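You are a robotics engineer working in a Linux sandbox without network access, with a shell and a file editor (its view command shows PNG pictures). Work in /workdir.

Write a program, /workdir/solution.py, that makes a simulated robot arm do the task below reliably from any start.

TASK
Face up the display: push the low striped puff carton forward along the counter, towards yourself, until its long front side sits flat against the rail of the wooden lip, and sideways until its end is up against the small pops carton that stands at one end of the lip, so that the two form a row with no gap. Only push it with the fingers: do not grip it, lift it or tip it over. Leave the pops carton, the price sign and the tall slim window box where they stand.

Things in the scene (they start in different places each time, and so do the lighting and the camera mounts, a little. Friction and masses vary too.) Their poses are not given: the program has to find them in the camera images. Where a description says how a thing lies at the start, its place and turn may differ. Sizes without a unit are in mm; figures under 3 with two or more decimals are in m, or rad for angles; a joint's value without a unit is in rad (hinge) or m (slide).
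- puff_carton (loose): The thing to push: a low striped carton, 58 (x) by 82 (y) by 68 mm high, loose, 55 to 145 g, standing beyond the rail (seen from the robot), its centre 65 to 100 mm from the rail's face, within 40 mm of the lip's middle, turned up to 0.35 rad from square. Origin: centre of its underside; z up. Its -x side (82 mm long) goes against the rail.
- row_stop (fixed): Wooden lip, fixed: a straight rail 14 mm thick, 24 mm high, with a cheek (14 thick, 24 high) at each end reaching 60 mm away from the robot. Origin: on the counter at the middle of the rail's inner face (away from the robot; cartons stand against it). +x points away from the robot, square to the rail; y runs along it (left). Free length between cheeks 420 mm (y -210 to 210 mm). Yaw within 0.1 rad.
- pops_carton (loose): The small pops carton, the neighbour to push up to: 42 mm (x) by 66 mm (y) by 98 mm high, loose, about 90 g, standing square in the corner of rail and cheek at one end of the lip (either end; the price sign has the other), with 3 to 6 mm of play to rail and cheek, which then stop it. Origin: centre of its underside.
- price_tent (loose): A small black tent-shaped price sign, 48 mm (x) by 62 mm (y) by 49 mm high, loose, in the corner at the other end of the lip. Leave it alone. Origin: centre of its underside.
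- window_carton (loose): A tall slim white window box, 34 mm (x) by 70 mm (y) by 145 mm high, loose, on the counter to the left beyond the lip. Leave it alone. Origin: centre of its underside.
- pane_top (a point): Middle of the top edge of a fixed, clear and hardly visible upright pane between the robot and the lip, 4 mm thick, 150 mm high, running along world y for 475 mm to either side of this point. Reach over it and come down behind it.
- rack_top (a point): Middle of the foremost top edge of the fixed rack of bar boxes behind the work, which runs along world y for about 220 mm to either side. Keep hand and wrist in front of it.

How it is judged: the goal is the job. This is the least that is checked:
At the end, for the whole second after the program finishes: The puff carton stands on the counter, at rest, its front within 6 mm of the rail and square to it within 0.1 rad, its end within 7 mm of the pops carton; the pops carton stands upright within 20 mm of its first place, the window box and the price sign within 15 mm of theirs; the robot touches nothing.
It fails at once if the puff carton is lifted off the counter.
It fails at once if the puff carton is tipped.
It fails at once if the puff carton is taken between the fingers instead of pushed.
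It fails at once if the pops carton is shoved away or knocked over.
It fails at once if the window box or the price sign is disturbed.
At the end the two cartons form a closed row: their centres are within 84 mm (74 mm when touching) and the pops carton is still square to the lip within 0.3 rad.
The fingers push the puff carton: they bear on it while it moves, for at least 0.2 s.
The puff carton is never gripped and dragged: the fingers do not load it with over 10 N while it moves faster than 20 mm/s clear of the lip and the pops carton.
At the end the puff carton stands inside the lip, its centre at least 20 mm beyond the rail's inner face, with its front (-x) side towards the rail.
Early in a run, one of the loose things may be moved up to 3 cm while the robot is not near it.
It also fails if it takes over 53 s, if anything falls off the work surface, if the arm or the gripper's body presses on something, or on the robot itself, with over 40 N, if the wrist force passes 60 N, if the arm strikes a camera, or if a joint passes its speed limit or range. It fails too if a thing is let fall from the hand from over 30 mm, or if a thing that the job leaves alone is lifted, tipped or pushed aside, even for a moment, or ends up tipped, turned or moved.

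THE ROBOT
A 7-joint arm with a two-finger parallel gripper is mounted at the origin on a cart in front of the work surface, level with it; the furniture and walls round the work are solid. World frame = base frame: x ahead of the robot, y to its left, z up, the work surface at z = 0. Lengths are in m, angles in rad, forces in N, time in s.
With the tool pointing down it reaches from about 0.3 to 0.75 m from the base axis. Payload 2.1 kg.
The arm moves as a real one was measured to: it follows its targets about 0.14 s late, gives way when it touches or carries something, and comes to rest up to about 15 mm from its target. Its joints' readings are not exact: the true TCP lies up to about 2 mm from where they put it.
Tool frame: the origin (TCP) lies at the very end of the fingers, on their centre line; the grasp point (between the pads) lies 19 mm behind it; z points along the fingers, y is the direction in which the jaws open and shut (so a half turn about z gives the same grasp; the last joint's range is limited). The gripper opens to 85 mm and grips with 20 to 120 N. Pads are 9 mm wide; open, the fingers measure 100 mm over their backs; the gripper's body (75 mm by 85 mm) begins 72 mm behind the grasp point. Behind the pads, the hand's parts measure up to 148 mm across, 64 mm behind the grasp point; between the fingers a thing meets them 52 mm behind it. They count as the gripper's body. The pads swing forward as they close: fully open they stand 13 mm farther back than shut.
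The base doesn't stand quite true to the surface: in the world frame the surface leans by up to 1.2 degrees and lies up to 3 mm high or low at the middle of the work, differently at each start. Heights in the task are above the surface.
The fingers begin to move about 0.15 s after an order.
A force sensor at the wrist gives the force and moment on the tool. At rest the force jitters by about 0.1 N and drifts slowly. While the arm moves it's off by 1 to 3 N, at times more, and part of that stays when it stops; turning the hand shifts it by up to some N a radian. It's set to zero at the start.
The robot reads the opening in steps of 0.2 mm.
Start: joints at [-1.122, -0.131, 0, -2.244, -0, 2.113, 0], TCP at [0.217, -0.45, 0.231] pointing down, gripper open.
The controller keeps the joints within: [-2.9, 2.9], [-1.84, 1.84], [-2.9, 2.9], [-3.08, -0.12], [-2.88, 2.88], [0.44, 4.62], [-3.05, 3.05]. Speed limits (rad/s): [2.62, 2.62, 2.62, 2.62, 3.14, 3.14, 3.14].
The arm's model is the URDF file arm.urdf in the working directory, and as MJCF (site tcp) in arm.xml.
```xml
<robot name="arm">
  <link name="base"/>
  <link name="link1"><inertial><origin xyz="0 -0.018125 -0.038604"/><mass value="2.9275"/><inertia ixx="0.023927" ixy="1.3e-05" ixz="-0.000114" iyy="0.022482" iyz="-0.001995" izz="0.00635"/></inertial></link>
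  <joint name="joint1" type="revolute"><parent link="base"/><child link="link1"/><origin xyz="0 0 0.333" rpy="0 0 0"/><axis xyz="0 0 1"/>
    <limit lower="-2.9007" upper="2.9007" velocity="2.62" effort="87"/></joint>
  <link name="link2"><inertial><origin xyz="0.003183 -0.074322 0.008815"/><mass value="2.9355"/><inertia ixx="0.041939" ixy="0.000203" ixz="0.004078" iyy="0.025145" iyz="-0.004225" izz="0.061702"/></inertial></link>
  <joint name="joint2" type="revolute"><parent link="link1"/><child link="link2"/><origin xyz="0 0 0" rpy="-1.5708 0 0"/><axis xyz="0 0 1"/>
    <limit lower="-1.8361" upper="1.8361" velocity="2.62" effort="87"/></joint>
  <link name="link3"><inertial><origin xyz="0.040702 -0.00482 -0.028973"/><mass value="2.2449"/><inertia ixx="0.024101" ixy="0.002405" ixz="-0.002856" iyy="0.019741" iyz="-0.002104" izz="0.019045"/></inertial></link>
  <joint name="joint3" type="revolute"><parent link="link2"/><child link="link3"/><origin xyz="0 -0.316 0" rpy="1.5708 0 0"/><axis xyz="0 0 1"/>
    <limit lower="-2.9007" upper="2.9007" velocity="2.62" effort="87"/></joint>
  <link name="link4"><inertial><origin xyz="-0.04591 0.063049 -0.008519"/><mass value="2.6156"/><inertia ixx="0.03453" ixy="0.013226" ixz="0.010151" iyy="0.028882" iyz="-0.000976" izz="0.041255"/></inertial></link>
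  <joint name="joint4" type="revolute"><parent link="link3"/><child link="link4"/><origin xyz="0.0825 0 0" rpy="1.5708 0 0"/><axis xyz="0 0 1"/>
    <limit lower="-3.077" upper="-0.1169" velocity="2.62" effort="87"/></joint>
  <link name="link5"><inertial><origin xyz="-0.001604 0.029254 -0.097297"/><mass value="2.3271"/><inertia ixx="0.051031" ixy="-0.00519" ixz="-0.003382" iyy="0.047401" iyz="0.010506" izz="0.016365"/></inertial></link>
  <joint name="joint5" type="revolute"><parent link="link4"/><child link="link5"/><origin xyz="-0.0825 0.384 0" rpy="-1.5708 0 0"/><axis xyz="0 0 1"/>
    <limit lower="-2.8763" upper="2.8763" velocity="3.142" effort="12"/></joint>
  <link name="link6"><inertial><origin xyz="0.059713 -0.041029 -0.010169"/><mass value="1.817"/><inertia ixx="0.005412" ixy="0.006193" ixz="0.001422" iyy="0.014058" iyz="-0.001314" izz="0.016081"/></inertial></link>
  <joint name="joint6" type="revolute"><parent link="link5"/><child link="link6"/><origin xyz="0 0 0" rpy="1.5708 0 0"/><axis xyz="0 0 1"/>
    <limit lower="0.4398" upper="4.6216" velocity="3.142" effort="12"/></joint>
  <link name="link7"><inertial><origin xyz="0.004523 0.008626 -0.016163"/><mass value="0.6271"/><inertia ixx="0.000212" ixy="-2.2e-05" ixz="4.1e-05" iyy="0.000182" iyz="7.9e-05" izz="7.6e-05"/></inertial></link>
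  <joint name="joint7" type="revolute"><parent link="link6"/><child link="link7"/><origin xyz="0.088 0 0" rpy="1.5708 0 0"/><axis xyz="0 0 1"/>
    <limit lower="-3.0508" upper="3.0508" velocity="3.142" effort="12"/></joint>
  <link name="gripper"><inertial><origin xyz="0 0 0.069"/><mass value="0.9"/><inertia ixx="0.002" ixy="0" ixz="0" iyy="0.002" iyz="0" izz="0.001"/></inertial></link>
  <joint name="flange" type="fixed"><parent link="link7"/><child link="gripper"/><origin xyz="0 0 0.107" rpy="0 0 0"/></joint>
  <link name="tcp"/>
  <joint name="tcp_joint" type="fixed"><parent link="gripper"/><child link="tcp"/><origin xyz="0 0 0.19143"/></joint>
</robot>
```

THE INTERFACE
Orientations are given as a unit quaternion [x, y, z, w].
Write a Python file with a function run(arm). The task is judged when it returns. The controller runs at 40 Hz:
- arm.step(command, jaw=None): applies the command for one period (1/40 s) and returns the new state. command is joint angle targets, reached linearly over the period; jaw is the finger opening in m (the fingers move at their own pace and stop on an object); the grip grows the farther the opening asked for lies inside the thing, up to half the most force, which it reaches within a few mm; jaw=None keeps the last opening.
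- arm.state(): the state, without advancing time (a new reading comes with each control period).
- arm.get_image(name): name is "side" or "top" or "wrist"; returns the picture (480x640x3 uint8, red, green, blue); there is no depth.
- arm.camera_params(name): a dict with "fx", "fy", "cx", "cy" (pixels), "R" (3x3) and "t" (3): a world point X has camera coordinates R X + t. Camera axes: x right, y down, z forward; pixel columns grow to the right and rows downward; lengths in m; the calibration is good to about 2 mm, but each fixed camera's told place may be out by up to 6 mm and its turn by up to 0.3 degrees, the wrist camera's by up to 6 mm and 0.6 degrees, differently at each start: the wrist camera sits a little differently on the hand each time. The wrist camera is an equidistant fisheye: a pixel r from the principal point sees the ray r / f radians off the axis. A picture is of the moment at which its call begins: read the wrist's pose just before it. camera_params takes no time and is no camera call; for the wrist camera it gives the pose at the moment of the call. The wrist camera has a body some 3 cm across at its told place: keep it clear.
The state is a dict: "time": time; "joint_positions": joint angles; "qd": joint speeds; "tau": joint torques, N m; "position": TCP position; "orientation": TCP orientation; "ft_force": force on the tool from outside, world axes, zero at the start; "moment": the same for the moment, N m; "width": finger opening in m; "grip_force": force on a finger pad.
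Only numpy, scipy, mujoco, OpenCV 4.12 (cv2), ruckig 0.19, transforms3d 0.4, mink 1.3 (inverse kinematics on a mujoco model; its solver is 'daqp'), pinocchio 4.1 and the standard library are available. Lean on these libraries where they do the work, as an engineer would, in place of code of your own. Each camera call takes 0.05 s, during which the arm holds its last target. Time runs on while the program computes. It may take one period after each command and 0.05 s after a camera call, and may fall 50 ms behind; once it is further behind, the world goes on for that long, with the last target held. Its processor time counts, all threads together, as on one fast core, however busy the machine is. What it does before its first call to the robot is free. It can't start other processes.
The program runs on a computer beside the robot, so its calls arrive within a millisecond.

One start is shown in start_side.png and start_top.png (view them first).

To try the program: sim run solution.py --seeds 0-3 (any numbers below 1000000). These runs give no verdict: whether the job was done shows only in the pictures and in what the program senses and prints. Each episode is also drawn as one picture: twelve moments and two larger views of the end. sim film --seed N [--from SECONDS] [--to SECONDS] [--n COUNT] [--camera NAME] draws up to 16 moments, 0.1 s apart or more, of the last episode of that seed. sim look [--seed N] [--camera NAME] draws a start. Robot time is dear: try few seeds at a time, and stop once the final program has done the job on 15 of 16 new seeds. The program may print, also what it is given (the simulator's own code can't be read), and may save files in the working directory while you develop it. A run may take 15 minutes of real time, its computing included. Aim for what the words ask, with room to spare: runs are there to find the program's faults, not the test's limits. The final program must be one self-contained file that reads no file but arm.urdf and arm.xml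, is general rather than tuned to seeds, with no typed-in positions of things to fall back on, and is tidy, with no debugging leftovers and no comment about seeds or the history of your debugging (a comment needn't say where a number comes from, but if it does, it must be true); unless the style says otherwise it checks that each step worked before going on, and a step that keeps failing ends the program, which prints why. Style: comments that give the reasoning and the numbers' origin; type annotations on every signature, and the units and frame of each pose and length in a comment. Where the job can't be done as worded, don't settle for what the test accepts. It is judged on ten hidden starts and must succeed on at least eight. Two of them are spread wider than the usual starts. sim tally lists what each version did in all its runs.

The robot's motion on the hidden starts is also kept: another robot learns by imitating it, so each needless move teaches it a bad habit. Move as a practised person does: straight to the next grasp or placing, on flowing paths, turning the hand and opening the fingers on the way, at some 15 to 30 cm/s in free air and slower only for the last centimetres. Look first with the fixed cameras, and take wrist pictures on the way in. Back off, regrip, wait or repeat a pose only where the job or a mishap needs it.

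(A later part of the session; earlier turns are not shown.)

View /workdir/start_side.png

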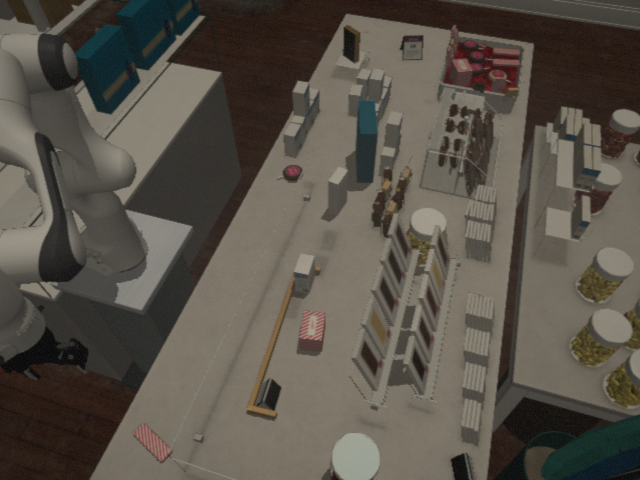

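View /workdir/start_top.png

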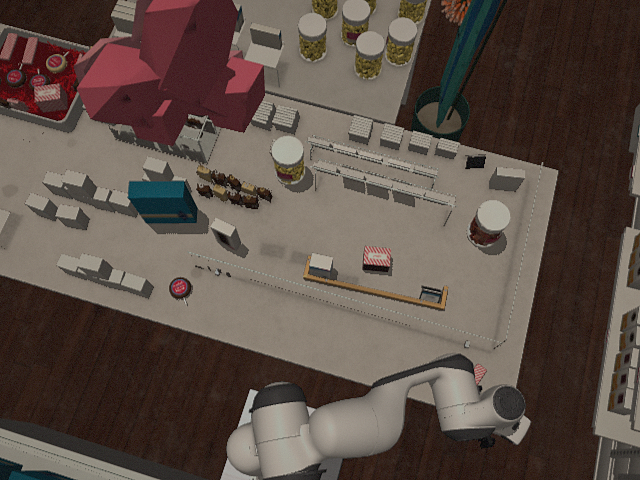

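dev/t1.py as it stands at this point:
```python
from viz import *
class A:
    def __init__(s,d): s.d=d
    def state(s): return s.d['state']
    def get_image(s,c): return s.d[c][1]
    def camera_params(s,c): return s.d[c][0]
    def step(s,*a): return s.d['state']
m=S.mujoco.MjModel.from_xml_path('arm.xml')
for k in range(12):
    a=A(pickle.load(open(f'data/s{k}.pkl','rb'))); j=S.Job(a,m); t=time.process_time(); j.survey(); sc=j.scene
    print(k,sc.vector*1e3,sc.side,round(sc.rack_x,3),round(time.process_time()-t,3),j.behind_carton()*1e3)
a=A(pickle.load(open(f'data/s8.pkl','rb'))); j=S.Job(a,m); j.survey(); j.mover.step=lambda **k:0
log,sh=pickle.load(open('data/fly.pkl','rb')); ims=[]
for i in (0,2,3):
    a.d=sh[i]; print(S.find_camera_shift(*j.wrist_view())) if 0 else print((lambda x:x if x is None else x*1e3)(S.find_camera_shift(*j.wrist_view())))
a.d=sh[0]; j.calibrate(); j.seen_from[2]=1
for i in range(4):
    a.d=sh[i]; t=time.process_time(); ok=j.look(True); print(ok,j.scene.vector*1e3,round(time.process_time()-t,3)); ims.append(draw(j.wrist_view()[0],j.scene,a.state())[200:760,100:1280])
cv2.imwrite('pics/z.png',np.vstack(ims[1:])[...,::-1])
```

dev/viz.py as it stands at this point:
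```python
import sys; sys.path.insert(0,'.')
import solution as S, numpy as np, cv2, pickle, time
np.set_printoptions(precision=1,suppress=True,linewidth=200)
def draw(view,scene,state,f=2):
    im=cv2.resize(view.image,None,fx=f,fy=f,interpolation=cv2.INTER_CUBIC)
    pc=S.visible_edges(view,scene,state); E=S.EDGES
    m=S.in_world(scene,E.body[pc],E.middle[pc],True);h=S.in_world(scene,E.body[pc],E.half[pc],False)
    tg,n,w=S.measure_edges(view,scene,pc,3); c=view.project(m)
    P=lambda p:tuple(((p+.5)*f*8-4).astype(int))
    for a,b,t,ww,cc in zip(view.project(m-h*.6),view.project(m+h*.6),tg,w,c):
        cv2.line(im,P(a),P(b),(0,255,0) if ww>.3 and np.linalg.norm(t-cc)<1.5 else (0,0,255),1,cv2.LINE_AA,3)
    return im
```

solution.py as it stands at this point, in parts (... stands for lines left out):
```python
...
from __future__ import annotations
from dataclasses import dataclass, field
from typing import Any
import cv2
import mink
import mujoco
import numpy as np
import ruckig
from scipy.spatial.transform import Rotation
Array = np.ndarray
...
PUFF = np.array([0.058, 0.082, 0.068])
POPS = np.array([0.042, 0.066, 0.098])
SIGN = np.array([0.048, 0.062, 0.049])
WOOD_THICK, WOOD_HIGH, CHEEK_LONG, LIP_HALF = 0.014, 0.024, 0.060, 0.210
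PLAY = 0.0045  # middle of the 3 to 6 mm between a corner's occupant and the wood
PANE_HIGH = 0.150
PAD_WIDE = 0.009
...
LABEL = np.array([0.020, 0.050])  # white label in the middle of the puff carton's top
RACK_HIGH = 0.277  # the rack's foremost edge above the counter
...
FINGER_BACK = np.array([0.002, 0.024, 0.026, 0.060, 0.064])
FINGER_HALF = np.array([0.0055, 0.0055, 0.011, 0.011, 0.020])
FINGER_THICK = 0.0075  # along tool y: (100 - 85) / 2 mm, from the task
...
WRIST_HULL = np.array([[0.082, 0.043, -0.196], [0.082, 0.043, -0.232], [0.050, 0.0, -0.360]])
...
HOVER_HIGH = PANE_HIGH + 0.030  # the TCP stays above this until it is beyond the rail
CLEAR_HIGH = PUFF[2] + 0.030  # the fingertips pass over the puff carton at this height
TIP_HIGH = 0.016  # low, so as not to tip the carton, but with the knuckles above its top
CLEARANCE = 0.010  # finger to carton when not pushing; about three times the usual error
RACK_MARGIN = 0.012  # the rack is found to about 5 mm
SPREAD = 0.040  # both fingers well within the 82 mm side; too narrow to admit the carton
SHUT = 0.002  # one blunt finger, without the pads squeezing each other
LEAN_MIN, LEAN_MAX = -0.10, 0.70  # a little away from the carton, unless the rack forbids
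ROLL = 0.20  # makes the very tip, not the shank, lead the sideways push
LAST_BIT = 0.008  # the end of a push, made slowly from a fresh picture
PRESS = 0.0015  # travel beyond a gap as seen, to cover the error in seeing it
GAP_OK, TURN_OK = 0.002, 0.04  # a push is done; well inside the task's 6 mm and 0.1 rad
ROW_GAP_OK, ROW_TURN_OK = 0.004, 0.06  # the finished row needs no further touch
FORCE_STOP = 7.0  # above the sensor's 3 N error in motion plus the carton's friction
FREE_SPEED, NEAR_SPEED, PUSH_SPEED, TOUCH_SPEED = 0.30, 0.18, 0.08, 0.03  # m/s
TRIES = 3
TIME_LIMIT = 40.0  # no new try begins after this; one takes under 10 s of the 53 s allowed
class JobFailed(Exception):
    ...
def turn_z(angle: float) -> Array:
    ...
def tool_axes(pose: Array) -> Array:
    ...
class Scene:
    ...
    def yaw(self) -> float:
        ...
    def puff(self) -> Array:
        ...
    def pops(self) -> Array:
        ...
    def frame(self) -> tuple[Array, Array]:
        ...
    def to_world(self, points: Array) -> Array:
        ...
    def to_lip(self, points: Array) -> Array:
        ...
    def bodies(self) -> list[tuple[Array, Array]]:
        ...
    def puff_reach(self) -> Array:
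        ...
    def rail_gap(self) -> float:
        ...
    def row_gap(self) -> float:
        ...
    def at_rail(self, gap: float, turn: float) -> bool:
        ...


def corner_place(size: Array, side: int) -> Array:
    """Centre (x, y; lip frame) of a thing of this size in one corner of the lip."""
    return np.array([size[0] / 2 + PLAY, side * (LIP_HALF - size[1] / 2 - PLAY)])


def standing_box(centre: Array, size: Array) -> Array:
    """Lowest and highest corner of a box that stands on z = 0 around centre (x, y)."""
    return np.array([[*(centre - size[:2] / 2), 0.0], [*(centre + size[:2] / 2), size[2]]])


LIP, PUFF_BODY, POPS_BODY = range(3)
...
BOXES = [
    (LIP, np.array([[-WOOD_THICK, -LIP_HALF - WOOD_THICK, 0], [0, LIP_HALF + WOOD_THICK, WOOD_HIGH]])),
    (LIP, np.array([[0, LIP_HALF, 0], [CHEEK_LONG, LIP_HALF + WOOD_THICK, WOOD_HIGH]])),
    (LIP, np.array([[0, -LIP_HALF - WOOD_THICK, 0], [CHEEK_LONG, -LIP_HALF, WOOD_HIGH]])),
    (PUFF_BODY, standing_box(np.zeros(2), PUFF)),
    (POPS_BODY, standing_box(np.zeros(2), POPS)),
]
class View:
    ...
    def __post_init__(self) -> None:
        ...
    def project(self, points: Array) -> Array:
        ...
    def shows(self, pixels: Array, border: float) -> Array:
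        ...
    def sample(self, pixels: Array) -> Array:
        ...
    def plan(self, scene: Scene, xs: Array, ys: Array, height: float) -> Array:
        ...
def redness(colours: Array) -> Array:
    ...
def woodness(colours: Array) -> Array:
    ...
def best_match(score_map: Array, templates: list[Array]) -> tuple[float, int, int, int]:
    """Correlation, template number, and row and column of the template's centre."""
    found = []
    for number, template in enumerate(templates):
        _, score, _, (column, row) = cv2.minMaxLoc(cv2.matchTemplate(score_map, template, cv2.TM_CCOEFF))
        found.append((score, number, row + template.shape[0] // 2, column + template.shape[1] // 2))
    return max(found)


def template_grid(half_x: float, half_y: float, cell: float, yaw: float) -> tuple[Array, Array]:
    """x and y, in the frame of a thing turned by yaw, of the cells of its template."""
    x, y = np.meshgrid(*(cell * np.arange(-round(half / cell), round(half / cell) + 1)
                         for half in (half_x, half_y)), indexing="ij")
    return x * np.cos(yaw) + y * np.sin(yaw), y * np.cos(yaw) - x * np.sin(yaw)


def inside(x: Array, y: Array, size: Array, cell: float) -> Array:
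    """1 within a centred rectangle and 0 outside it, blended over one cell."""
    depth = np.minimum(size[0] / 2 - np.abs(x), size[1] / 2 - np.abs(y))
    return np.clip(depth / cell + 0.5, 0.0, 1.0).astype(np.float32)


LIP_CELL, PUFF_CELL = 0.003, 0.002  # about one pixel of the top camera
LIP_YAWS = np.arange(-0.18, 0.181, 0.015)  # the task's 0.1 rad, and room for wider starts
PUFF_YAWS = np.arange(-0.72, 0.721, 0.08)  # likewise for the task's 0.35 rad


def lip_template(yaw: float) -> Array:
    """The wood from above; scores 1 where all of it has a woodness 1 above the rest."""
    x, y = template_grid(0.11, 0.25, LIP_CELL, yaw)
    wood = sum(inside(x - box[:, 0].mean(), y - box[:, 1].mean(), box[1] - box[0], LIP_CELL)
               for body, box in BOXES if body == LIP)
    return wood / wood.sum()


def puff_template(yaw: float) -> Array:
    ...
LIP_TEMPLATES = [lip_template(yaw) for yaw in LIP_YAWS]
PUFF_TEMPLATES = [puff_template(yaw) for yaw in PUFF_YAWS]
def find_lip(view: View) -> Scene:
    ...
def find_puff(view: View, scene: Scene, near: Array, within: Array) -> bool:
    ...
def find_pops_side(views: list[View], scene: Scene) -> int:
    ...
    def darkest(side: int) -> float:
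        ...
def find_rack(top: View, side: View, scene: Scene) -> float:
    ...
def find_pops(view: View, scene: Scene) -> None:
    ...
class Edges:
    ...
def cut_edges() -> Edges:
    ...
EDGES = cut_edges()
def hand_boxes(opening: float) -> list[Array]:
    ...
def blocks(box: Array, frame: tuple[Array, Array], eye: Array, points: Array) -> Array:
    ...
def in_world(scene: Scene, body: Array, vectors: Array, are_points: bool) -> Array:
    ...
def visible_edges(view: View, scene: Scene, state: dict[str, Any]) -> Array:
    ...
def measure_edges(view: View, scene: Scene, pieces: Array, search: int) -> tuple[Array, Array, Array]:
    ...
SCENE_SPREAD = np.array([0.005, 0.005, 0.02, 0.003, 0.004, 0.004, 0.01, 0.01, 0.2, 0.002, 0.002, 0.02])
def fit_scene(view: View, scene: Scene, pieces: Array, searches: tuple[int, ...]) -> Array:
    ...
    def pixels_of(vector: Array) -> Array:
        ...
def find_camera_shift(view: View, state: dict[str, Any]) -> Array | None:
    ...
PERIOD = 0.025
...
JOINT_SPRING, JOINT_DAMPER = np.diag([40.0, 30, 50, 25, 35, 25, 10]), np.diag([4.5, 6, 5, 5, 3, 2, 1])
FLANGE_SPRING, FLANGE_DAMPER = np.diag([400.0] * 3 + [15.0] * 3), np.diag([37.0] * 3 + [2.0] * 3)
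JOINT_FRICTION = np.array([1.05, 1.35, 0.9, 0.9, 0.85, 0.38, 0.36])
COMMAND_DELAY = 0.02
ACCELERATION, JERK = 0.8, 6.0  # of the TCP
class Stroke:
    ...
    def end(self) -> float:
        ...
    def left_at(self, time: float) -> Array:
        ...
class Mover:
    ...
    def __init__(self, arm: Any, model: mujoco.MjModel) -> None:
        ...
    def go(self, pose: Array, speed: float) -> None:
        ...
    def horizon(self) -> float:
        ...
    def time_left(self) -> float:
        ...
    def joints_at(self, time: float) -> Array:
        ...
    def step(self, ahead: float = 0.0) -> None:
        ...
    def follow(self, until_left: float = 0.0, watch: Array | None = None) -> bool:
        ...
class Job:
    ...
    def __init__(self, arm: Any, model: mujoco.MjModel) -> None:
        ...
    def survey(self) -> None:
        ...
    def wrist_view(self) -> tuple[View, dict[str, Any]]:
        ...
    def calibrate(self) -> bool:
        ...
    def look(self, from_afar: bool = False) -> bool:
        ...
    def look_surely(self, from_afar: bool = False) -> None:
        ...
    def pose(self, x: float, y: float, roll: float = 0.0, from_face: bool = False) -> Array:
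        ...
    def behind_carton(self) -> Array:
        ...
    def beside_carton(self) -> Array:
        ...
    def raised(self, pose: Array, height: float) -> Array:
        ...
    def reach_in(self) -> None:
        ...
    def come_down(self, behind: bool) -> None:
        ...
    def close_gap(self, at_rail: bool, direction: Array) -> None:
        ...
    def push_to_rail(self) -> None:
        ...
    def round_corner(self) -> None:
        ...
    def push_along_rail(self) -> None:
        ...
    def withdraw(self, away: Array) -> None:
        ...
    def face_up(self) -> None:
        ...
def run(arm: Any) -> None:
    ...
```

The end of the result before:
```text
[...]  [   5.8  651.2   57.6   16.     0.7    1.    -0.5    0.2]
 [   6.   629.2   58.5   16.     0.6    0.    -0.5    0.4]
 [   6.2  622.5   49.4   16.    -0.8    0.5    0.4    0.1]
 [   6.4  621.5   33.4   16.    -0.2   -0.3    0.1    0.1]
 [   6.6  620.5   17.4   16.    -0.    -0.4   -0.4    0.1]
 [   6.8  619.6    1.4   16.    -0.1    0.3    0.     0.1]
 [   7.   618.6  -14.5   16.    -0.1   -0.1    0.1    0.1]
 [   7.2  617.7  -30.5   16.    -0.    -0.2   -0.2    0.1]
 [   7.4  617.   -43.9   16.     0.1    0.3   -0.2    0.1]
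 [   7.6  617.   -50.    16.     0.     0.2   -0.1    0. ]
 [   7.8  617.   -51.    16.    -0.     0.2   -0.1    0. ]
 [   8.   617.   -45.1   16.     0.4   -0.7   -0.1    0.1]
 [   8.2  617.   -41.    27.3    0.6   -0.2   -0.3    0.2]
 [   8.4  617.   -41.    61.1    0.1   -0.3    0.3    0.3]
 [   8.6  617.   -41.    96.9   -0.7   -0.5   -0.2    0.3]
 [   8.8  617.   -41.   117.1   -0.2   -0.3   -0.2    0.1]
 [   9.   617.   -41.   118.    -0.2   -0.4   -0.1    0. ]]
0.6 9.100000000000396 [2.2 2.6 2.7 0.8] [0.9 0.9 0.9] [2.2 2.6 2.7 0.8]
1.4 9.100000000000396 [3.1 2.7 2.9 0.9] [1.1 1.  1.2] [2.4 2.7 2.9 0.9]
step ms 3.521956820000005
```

```bash
cd /workdir; python - <<'E'
s=open('solution.py').read()
s=s.replace("LIP_CELL, PUFF_CELL = 0.003, 0.002  # about","CELL = 0.003  # of the templates: about").replace("LIP_CELL","CELL").replace("PUFF_CELL","CELL")
s=s.replace("cv2.TM_CCOEFF","cv2.TM_CCORR").replace("return wood / wood.sum()","return wood / wood.sum() - 1.0 / wood.size")
s=s.replace("np.arange(-0.72, 0.721, 0.08)","np.arange(-0.7, 0.71, 0.1)")
s=s.replace("half_y: float, cell: float, yaw","half_y: float, yaw").replace("cell * np.arange(-round(half / cell), round(half / cell) + 1)","CELL * np.arange(-round(half / CELL), round(half / CELL) + 1)")
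s=s.replace("size: Array, cell: float)","size: Array)").replace("depth / cell","depth / CELL").replace(", CELL, yaw)",", yaw)").replace("box[0], CELL)","box[0])").replace("PUFF, CELL)","PUFF)").replace("LABEL, CELL)","LABEL)").replace("0.016, CELL)","0.016)")
open('solution.py','w').write(s)
E
OPENBLAS_NUM_THREADS=1 python dev/t1.py
cat > dev/mk.py <<'E'
s=open('solution.py').read()
s+='''
import pickle, time as _t
_run=run
class _Arm:
    def __init__(s,a): s.a=a; s.steps=[]; s.pics=[]
    def state(s): return s.a.state()
    def camera_params(s,c): return s.a.camera_params(c)
    def get_image(s,c):
        st,p=s.a.state(),s.a.camera_params(c); im=s.a.get_image(c); s.pics.append(dict(cam=c,state=st,params=p,image=im)); return im
    def step(s,q,j=None):
        st=s.a.step(q,j); mv=_J[0].mover; s.steps.append((mv.goal-sum(x.left_at(st['time']) for x in mv.strokes),q.copy(),st)); return st
_J=[]; _init=Job.__init__; _look=Job.look
def init(self,*a): _J.append(self); _init(self,*a)
def look(self,from_afar=False):
    pre=(self.scene.vector.copy(),self.seen_from.copy()); t=_t.process_time(); ok=_look(self,from_afar); sc=self.scene; p=self.arm.pics[-1]
    p.update(pre=pre,ok=ok,post=sc.vector.copy(),afar=from_afar,shift=self.camera_shift.copy(),side=sc.side,rack=sc.rack_x)
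    print('%.2f'%p['state']['time'],int(ok),(sc.vector*1e3).round(1),'tcp',(self.seen_from*1e3).round(1),'gap %.1f %.1f'%(sc.rail_gap()*1e3,sc.row_gap()*1e3),'F',self.mover.force.round(1),'%.0fms'%(1e3*(_t.process_time()-t))); return ok
Job.__init__=init; Job.look=look
def run(arm):
    np.set_printoptions(suppress=True,linewidth=200); a=_Arm(arm)
    try: _run(a)
    finally:
        n='%08d'%(int(_t.time()*1000)%10**8); print('LOG',n,'shift',(_J[0].camera_shift*1e3).round(1),'rack %.3f'%_J[0].scene.rack_x,'maxlean %.2f'%max(x[0][4] for x in a.steps))
        pickle.dump((a.steps,a.pics),open('data/L%s.pkl'%n,'wb'))
'''
open('dev/logged.py','w').write(s)
E
cat > dev/go.sh <<'E'
cd /workdir; python dev/mk.py; sim run dev/logged.py --seeds $1 | tee data/out.txt
awk '/^seed [0-9]+:/{s=$2; sub(":","",s)} /LOG/{print "mv data/L"$2".pkl data/run"s".pkl"}' data/out.txt | sh
E
sh dev/go.sh 1
```

```text
0 [ 565.   -15.  -105.     0.     0.     0.    94.    33.   200.    25.5 -172.5    0. ] -1 0.769 0.08 [ 730.9    6.5   26.4 -105.   260.     0. ]
1 [ 529.     9.    90.     0.     0.     0.    76.    -6.  -100.    25.5  172.5    0. ] 1 0.775 0.09 [657.1  11.6  16.   90.  -80.    0. ]
2 [ 586.   -78.   -90.     0.     0.     0.    85.    15.  -300.    25.5 -172.5    0. ] -1 0.773 0.105 [745.  -85.9  28.8 -90.  320.    0. ]
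3 [ 556.   -84.    15.     0.     0.     0.    67.    -6.  -200.    25.5 -172.5    0. ] -1 0.766 0.073 [684.6 -93.8  19.2  15.   80.    0. ]
4 [ 532.   102.   -90.     0.     0.     0.    85.   -12.  -200.    25.5  172.5    0. ] 1 0.77 0.071 [671.9  71.5  16.  -90.  -20.    0. ]
5 [ 532.    15.   -45.     0.     0.     0.    64.   -12.  -300.    25.5 -172.5    0. ] -1 0.764 0.066 [653.7 -11.1  16.  -45.  -80.    0. ]
6 [ 526.    27.   -30.     0.     0.     0.   100.    12.  -100.    25.5 -172.5    0. ] -1 0.779 0.063 [679.6  31.5  16.  -30.  -20.    0. ]
7 [523.  147.  -60.    0.    0.    0.   76.   30.  300.   25.5 172.5   0. ] 1 0.771 0.067 [659.8 177.4  16.  -60.  -80.    0. ]
8 [ 601.   -51.    60.     0.     0.     0.    97.    -9.  -100.    25.5 -172.5    0. ] -1 0.772 0.064 [769.9 -52.8  34.4  60.  460.    0. ]
9 [ 592.   -27.    60.     0.     0.     0.    91.    33.   300.    25.5 -172.5    0. ] -1 0.777 0.068 [756.6  24.5  31.2  60.  380.    0. ]
10 [ 580.  -129.   -75.     0.     0.     0.    85.   -30.   200.    25.5  172.5    0. ] 1 0.775 0.069 [ 730.9 -164.6   25.6  -75.   240.     0. ]
11 [ 595.   -78.   -90.     0.     0.     0.    70.    33.  -200.    25.5  172.5    0. ] 1 0.767 0.067 [737.3 -63.5  28.  -90.  300.    0. ]
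[-0.8 -2.4  3.6]
[-0.9 -2.1  2.3]
None
True [ 616.3  -47.3   43.5   -4.7    2.6    1.6   96.5   -5.3  -97.5   25.3 -174.2    0.8] 0.05
True [ 610.   -44.5   41.8   -5.4    6.5    3.2   96.2  -10.2  -68.8   26.  -177.3   -0.1] 0.041
True [ 611.5  -48.6   40.4  -11.6    9.5    1.5   97.3  -13.5  -74.6   27.9 -183.3    4.9] 0.04
True [ 606.9  -43.6   44.4   -7.9   12.5    1.5   97.2  -11.4  -78.2   27.  -179.5    4. ] 0.04
seed 1: ran (10.39 s, 0.09 s of it while the program computed)
  peaks (forces smoothed over 0.04 s; joint_speed as a share of its limit): {'wrist_N': 2.14, 'joint_speed': 0.32}
  printed:
    2.59 1 [533.3   1.   82.2  -4.3  -4.7  -0.   77.7  -6.  -57.   26.7 176.7   5. ] tcp [108.2 -11.8 172.3] gap 48.7 108.6 F [1.4 2.5 1. ] 72ms
    2.79 1 [533.2  -1.   84.3  -5.9  -9.7   1.3  77.8  -4.7 -62.3  26.9 179.4  -7.5] tcp [123.3   4.2 137.7] gap 48.8 110.1 F [0.8 2.  0.1] 80ms
    4.29 1 [533.8  -0.6  82.8  -3.7 -13.1   1.2  53.2  -7.   12.1  26.8 179.4  -7.9] tcp [89.2 -7.3 14.3] gap 24.2 112.5 F [0.9 1.1 0. ] 71ms
    4.87 1 [534.   -2.9  82.7  -3.2 -12.6   1.1  29.6  -3.4   5.1  25.9 178.9 -12.4] tcp [65.2 -4.2 13.9] gap 0.6 108.3 F [ 1.9  1.4 -0.1] 30ms
    7.22 1 [534.4   0.2  81.2  -3.8 -11.5   2.5  29.7  81.9   3.2  27.4 178.7  -8. ] tcp [37.3 30.2 16.4] gap 0.7 22.8 F [ 0.6  1.1 -0.3] 29ms
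    7.74 1 [534.1   2.2  81.2  -3.8 -10.2   3.5  29.9 103.1   7.2  27.  178.9   2.4] tcp [36.7 51.2 16.3] gap 0.9 1.8 F [0.7 0.2 0.3] 23ms
    8.82 1 [534.5   3.1  83.2  -5.2  -9.6   4.4  29.7 102.5   2.6  26.6 178.4   5.4] tcp [ 34.4  42.5 117.4] gap 0.7 1.9 F [0.6 0.9 0.8] 51ms
    Done: the puff carton is 0.7 mm from the rail, turned 0.003 rad, 1.9 mm from the pops carton.
    LOG 16678237 shift [-1.8 -4.4  3.7] rack 0.775 maxlean 0.00
seed 1 drawn, picture: /workdir/pics/film_15_1.png
1 run
```

View /workdir/pics/film_15_1.png

```bash
cd /workdir; cat > dev/show.py <<'E'
from viz import *
st,pics=pickle.load(open(f'data/run{sys.argv[1]}.pkl','rb')); ims=[]
for p in pics:
    if p['cam']!='wrist': continue
    v=S.View(p['image'],p['params'],True)
    if 'post' in p:
        v.centre+=S.Rotation.from_quat(p['state']['orientation']).apply(p['shift']); im=draw(v,S.Scene(p['post'],p['side']),p['state'])
    else: im=cv2.resize(p['image'],None,fx=2,fy=2)
    ims.append(cv2.resize(im[:800],None,fx=.6,fy=.6,interpolation=cv2.INTER_AREA))
if len(ims)%2: ims.append(ims[0]*0)
cv2.imwrite('pics/z.png',np.vstack([np.hstack(ims[i:i+2]) for i in range(0,len(ims),2)])[...,::-1])
if len(sys.argv)>2:
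  for r,q,s in st[::int(sys.argv[2])]: print('%.2f'%s['time'],r*1e3,(s['position']-r[:3])*1e3,s['ft_force'],round(s['width']*1e3),round(s['grip_force'],1))
E
python dev/show.py 1 4
```

View /workdir/pics/z.png

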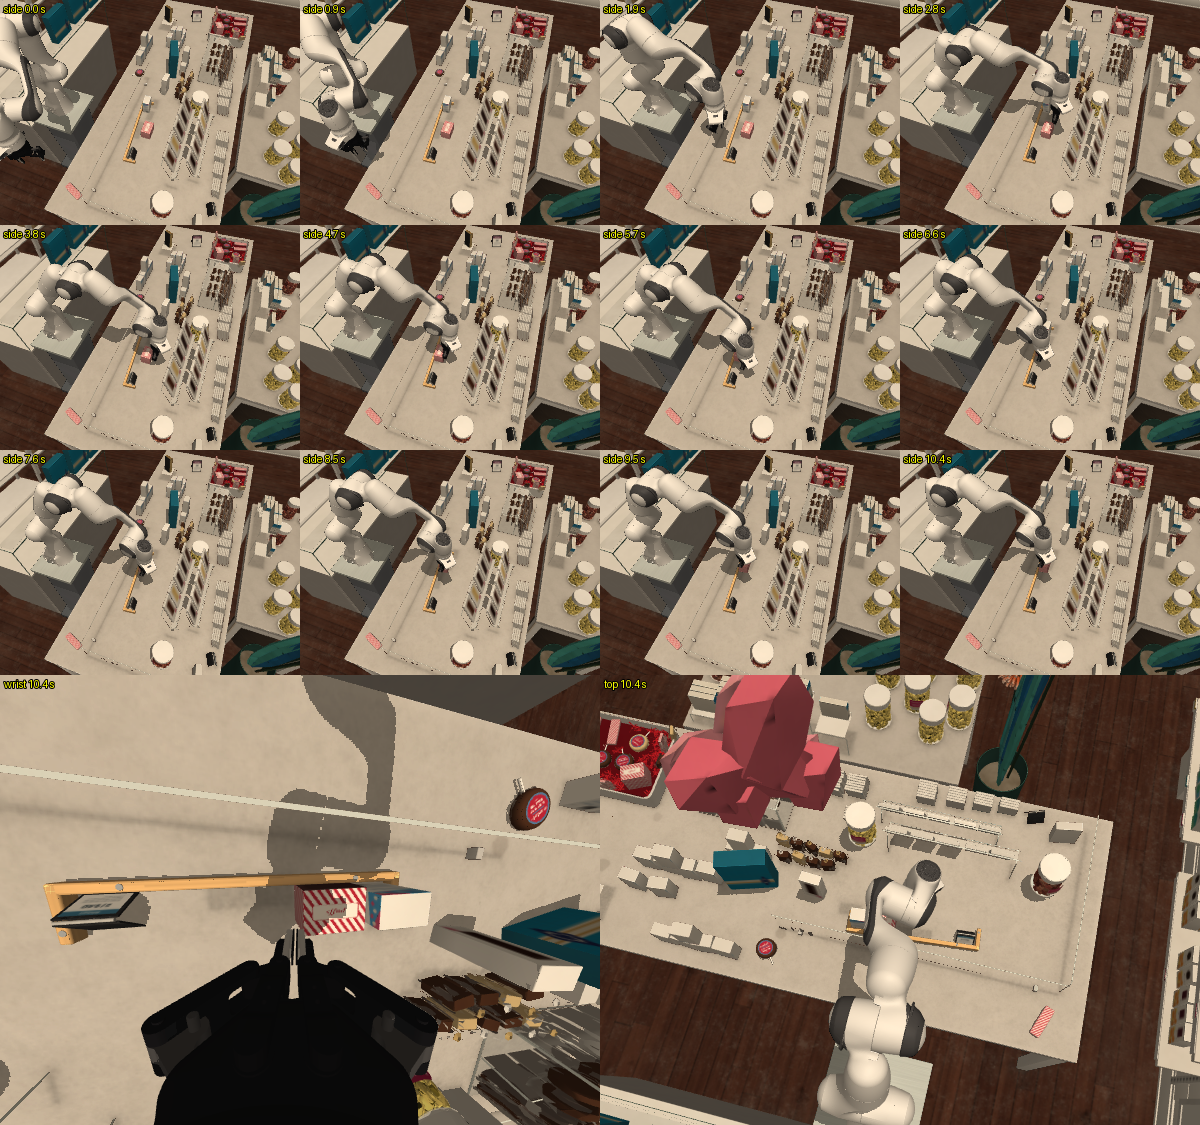

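```text
0.22 [  216.9  -450.4   231.5 -1122.      0.2     0. ] [0. 0. 0.] [0.  0.1 0.1] 85 0.0
0.32 [  217.3  -450.1   231.4 -1121.      0.2     0. ] [-0.  -0.  -0.1] [-0.7 -0.4  0.8] 85 0.0
0.42 [  220.9  -446.3   231.  -1111.1    -0.5     0. ] [ 0.4  0.3 -1.3] [-1.  -0.2  0.3] 76 0.0
0.52 [  229.8  -436.9   230.  -1086.4    -2.1     0. ] [ 1.   0.2 -2.3] [-1.5  0.1  0.6] 61 0.0
0.62 [  244.3  -421.7   228.3 -1046.5    -4.8     0. ] [ 0.9 -0.1 -2.2] [-1.4  0.2 -0.7] 46 0.0
0.72 [ 263.5 -401.5  226.  -993.7   -8.3    0. ] [ 0.4 -0.6 -1.2] [ 0.3 -0.  -1.7] 40 0.0
0.82 [ 284.1 -379.9  223.6 -937.   -12.     0. ] [ 0.2 -0.8 -0.4] [-0.1  1.  -0.7] 40 0.0
0.92 [ 304.8 -358.2  221.2 -880.2  -15.8    0. ] [ 0.1 -0.6 -0.3] [-0.8  0.7 -0.5] 40 0.0
1.02 [ 325.4 -336.6  218.8 -823.4  -19.5    0. ] [-0.  -0.4 -0.6] [ 0.5 -0.7  0.5] 40 0.0
1.12 [ 346.  -314.9  216.4 -766.6  -23.3    0. ] [-0.5 -0.1 -0.3] [-0.6 -0.  -0.4] 40 0.0
1.27 [ 376.9 -282.5  212.8 -681.4  -28.9    0. ] [-1.1 -0.2 -0.4] [0.5 1.2 0.2] 40 0.0
1.37 [ 397.6 -260.8  210.4 -624.6  -32.7    0. ] [-1.1 -1.  -0.2] [1.2 1.1 1.3] 40 0.0
1.47 [ 418.2 -239.2  207.9 -567.8  -36.5    0. ] [-0.2 -1.4 -0.2] [ 1.   1.5 -1.2] 40 0.0
1.57 [ 438.8 -217.5  205.5 -511.   -40.2    0. ] [ 0.2 -1.1 -0.4] [ 0.2  1.3 -0.7] 40 0.0
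1.67 [ 459.4 -195.9  203.1 -454.2  -44.     0. ] [-0.1 -0.7 -0.4] [-1.2  2.  -0.4] 40 0.0
1.77 [ 480.1 -174.2  200.7 -397.5  -47.7    0. ] [-0.2 -0.8 -0.1] [-0.8  1.3  0.1] 40 0.0
1.87 [ 500.7 -152.6  198.3 -340.7  -51.5    0. ] [-0.2 -0.9  0.2] [0.1 1.1 3.1] 40 0.0
1.97 [ 521.3 -130.9  195.9 -283.9  -55.2    0. ] [-0.2 -0.8  0.4] [0.2 2.4 0.5] 40 0.0
2.07 [ 541.9 -109.3  193.5 -227.1  -59.     0. ] [-0.1 -0.6  0.4] [ 0.1  1.1 -0.3] 40 0.0
2.17 [ 562.6  -87.6  191.1 -170.3  -62.8    0. ] [ 0.1 -0.4  0.2] [ 1.3  1.7 -1.2] 40 0.0
2.27 [ 583.2  -66.   188.6 -113.5  -66.5    0. ] [ 0.2 -0.1  0.2] [1.7 0.9 0.7] 40 0.0
2.37 [603.8 -44.3 186.2 -56.7 -70.3   0. ] [0.2 0.2 0.2] [1.2 1.5 0.7] 40 0.0
2.47 [623.8 -23.3 181.7  -1.6 -73.9   0. ] [0.1 0.5 0.3] [1.1 0.9 0.9] 40 0.0
2.57 [640.1  -6.2 170.7  43.1 -76.9   0. ] [-0.1  1.   0.5] [1.9 2.4 0.2] 40 0.0
2.72 [654.2   8.5 144.2  81.9 -79.5   0. ] [-0.3  2.   0.4] [1.6 1.3 0.4] 40 0.0
2.87 [657.1  11.6 117.3  90.  -80.    0. ] [ 1.2  2.4 -0.1] [ 0.9  2.  -1. ] 40 0.0
2.97 [657.2  11.5 104.   89.9 -79.7   0. ] [ 1.2  1.9 -0.4] [-0.2  1.5 -0.8] 40 0.0
3.07 [658.6   9.2  96.8  88.3 -74.1   0. ] [ 0.7  1.9 -0.6] [ 0.   1.6 -0.7] 40 0.0
3.17 [661.1   5.2  92.2  85.5 -64.4   0. ] [ 0.1  1.6 -0.4] [0.4 0.9 0.7] 40 0.0
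3.27 [662.1   3.4  83.9  84.3 -60.1   0. ] [0.  0.9 0.2] [0.5 1.  0.6] 40 0.0
3.37 [662.2   3.3  69.3  84.3 -60.    0. ] [0.1 0.7 0.6] [-0.4  1.2  0. ] 40 0.0
3.47 [662.2   3.3  51.4  84.3 -60.    0. ] [0.2 0.7 0.4] [0.5 1.2 0.3] 40 0.0
3.57 [662.2   3.3  33.5  84.3 -60.    0. ] [0.2 0.7 0. ] [-0.4  0.9 -1.7] 40 0.0
3.67 [662.2   3.3  18.3  84.3 -60.    0. ] [ 0.1  0.7 -0.1] [-0.1  1.4 -1.9] 40 0.0
3.77 [661.6   3.3  10.4  84.3 -60.4   0. ] [ 0.2  0.8 -0.1] [ 1.1  1.9 -1.8] 40 0.0
3.87 [656.9   2.9   8.9  84.3 -63.9   0. ] [ 1.1  0.8 -0.1] [ 0.7  1.4 -0.7] 40 0.0
3.97 [649.    2.2   8.9  84.3 -69.7   0. ] [ 1.3  0.4 -0.6] [ 0.2  1.5 -1.4] 40 0.0
4.07 [641.1   1.6   9.   84.3 -75.6   0. ] [ 1.  -0.  -0.7] [ 1.   2.  -0.2] 40 0.0
4.17 [633.1   0.9   9.1  84.3 -81.4   0. ] [ 0.6 -0.4 -0.3] [ 0.5  1.3 -0.1] 40 0.0
4.27 [625.1   0.2   9.2  84.3 -87.3   0. ] [ 0.4 -0.5  0.2] [1.2 0.9 0.1] 40 0.0
4.42 [613.3  -0.8   9.3  84.3 -96.1   0. ] [ 0.2 -0.2  0.2] [0.8 0.8 0.2] 40 0.1
4.52 [606.7  -1.3   9.4  84.3 -99.6   0. ] [0.5 0.  0.1] [0.8 1.1 0.3] 40 0.1
4.62 [ 603.2   -1.6    9.4   84.3 -100.     0. ] [0.3 0.2 0.1] [0.9 1.1 0.4] 40 0.2
4.72 [ 600.2   -1.9    9.4   84.3 -100.     0. ] [0.2 0.4 0.1] [1.  1.1 0.1] 40 0.2
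4.82 [ 598.    -2.1    9.4   84.3 -100.     0. ] [1.5 0.3 0.4] [ 1.6  1.6 -0.1] 40 0.6
4.97 [ 597.9   -2.1    9.4   84.3 -100.     0. ] [1.6 0.3 0.4] [ 1.9  1.3 -0.1] 40 0.6
5.07 [ 599.    -2.     9.6   84.1 -100.     0. ] [0.6 0.2 0.4] [ 0.1  1.2 -0.2] 40 0.2
5.17 [ 604.4   -1.6   10.6   83.5 -100.     0.1] [-2.2 -0.2  0. ] [-0.   1.3  0.2] 27 0.0
5.27 [ 610.2   -3.3   11.5   82.8 -100.     7.6] [-2.4 -1.   0. ] [ 1.2  3.6 -0.6] 12 0.0
5.37 [ 612.4  -12.2   11.8   82.7 -100.    39.1] [-1.4 -1.   0.2] [ 0.2  2.7 -0. ] 2 0.0
5.47 [ 613.7  -27.5   11.8   82.7 -100.    92.4] [-0.5 -0.8  0.1] [0.4 1.3 0.1] 2 0.0
5.57 [ 615.   -43.5   11.8   82.7 -100.   148.4] [-0.2 -0.5 -0.2] [2.7 0.3 0.7] 2 0.0
5.67 [ 614.8  -54.7   11.8   82.7 -100.   186.8] [-0.5 -0.4 -0.4] [ 1.8 -1.3 -0.5] 2 0.0
5.77 [ 608.2  -58.8   11.8   82.7 -100.   199.4] [ 0.3 -0.8 -0.6] [ 1.4  0.4 -0.3] 2 0.0
5.87 [ 596.8  -60.    12.    82.7 -100.   200. ] [ 1.3 -1.2 -0.8] [ 0.8  0.8 -0.1] 2 0.0
5.97 [ 586.8  -60.6   12.1   82.7 -100.   200. ] [ 1.  -0.8 -0.8] [-1.5  0.3 -0.5] 2 0.0
6.07 [ 582.5  -57.5   12.2   82.7 -100.   200. ] [-0.3 -0.2 -0.4] [ 0.6 -0.1  0.6] 2 0.0
6.17 [ 581.2  -50.1   12.2   82.7 -100.   200. ] [-0.9 -0.5  0.1] [ 0.3  0.8 -0.2] 2 0.0
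6.27 [ 580.1  -42.2   12.2   82.7 -100.   200. ] [-0.6 -0.5  0.4] [0.2 0.9 0.3] 2 0.1
6.37 [ 578.9  -34.2   12.2   82.7 -100.   200. ] [-0.1 -0.1  0.3] [ 0.2  0.8 -0.4] 2 0.2
6.47 [ 577.8  -26.3   12.2   82.7 -100.   200. ] [0.2 0.1 0.1] [ 0.8  0.7 -0.3] 2 0.2
6.57 [ 576.6  -18.4   12.2   82.7 -100.   200. ] [0.4 0.1 0. ] [ 0.8  1.3 -0. ] 2 0.2
6.67 [ 575.5  -10.5   12.3   82.7 -100.   200. ] [ 0.3 -0.  -0.1] [0.5 0.4 0.6] 2 0.2
6.77 [ 574.4   -2.6   12.3   82.7 -100.   200. ] [ 0.2 -0.  -0.1] [0.7 0.3 0.3] 2 0.1
6.87 [ 573.2    5.4   12.3   82.7 -100.   200. ] [ 0.1  0.1 -0.1] [ 1.5  1.4 -0.3] 2 0.1
6.97 [ 572.1   13.3   12.3   82.7 -100.   200. ] [ 0.1  0.3 -0.1] [0.4 1.2 0.6] 2 0.1
7.07 [ 570.9   21.2   12.3   82.7 -100.   200. ] [ 0.   0.3 -0.1] [ 1.1  0.  -0.1] 2 0.1
7.17 [ 569.8   29.1   12.3   82.7 -100.   200. ] [ 0.   0.3 -0.1] [ 0.3  1.5 -0.5] 2 0.1
7.32 [ 568.1   41.    12.4   82.7 -100.   200. ] [ 0.   0.3 -0.1] [0.3 0.2 0.2] 2 0.1
7.42 [ 567.1   48.2   12.4   82.7 -100.   200. ] [ 0.   0.1 -0.1] [ 0.4  1.1 -0.2] 2 0.1
7.52 [ 566.7   52.4   12.4   82.7 -100.   200. ] [ 0.   0.3 -0.1] [0.1 0.8 0.6] 2 0.2
7.62 [ 566.5   55.4   12.4   82.7 -100.   200. ] [ 0.1 -0.  -0.1] [ 0.3  0.5 -0.1] 2 0.3
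7.72 [ 566.3   57.4   12.4   82.7 -100.   200. ] [ 0.4 -1.1 -0.1] [0.8 0.7 0.5] 2 0.1
7.87 [ 566.3   57.4   12.4   82.7 -100.   200. ] [ 0.4 -1.2 -0.1] [0.8 1.1 0.4] 2 0.0
7.97 [ 566.5   55.3   12.4   82.7 -100.   200. ] [ 0.3  0.  -0.1] [1.3 1.4 0.3] 2 0.0
8.07 [ 566.9   50.3   12.5   82.7 -100.   200. ] [-0.5  2.  -0.3] [-0.1  1.7 -0.2] 2 0.0
8.17 [ 567.1   47.6   16.1   82.7 -100.   200. ] [-0.7  2.1 -1. ] [ 0.9  0.6 -1.5] 2 0.0
8.27 [ 567.1   47.5   27.1   82.7 -100.   200. ] [-0.2  0.8 -0.7] [-0.2  0.9 -1.2] 2 0.0
8.37 [ 567.1   47.5   44.    82.7 -100.   200. ] [ 0.1 -0.4  0. ] [-0.1  0.9  0.7] 2 0.0
8.47 [ 567.1   47.5   62.    82.7 -100.   200. ] [-0.4 -0.4  0.4] [ 0.6  0.9 -0.5] 2 0.0
8.57 [ 567.1   47.5   80.    82.7 -100.   200. ] [-0.9  0.4  0.3] [ 0.4  1.2 -0.6] 2 0.0
8.67 [ 567.1   47.5   97.3   82.7 -100.   200. ] [-0.9  0.8 -0.2] [-0.2  1.4  0.2] 2 0.0
8.77 [ 567.1   47.5  109.4   82.7 -100.   200. ] [-0.8  0.6 -0.5] [1.  1.2 1. ] 2 0.0
8.92 [ 567.1   47.5  114.2   82.7 -100.   200. ] [-0.7  0.4 -0.2] [-0.1  1.   0.2] 2 0.0
9.02 [ 567.1   47.5  114.2   82.7 -100.   200. ] [-0.7  0.4 -0.2] [ 0.2  1.  -0.1] 2 0.0
```

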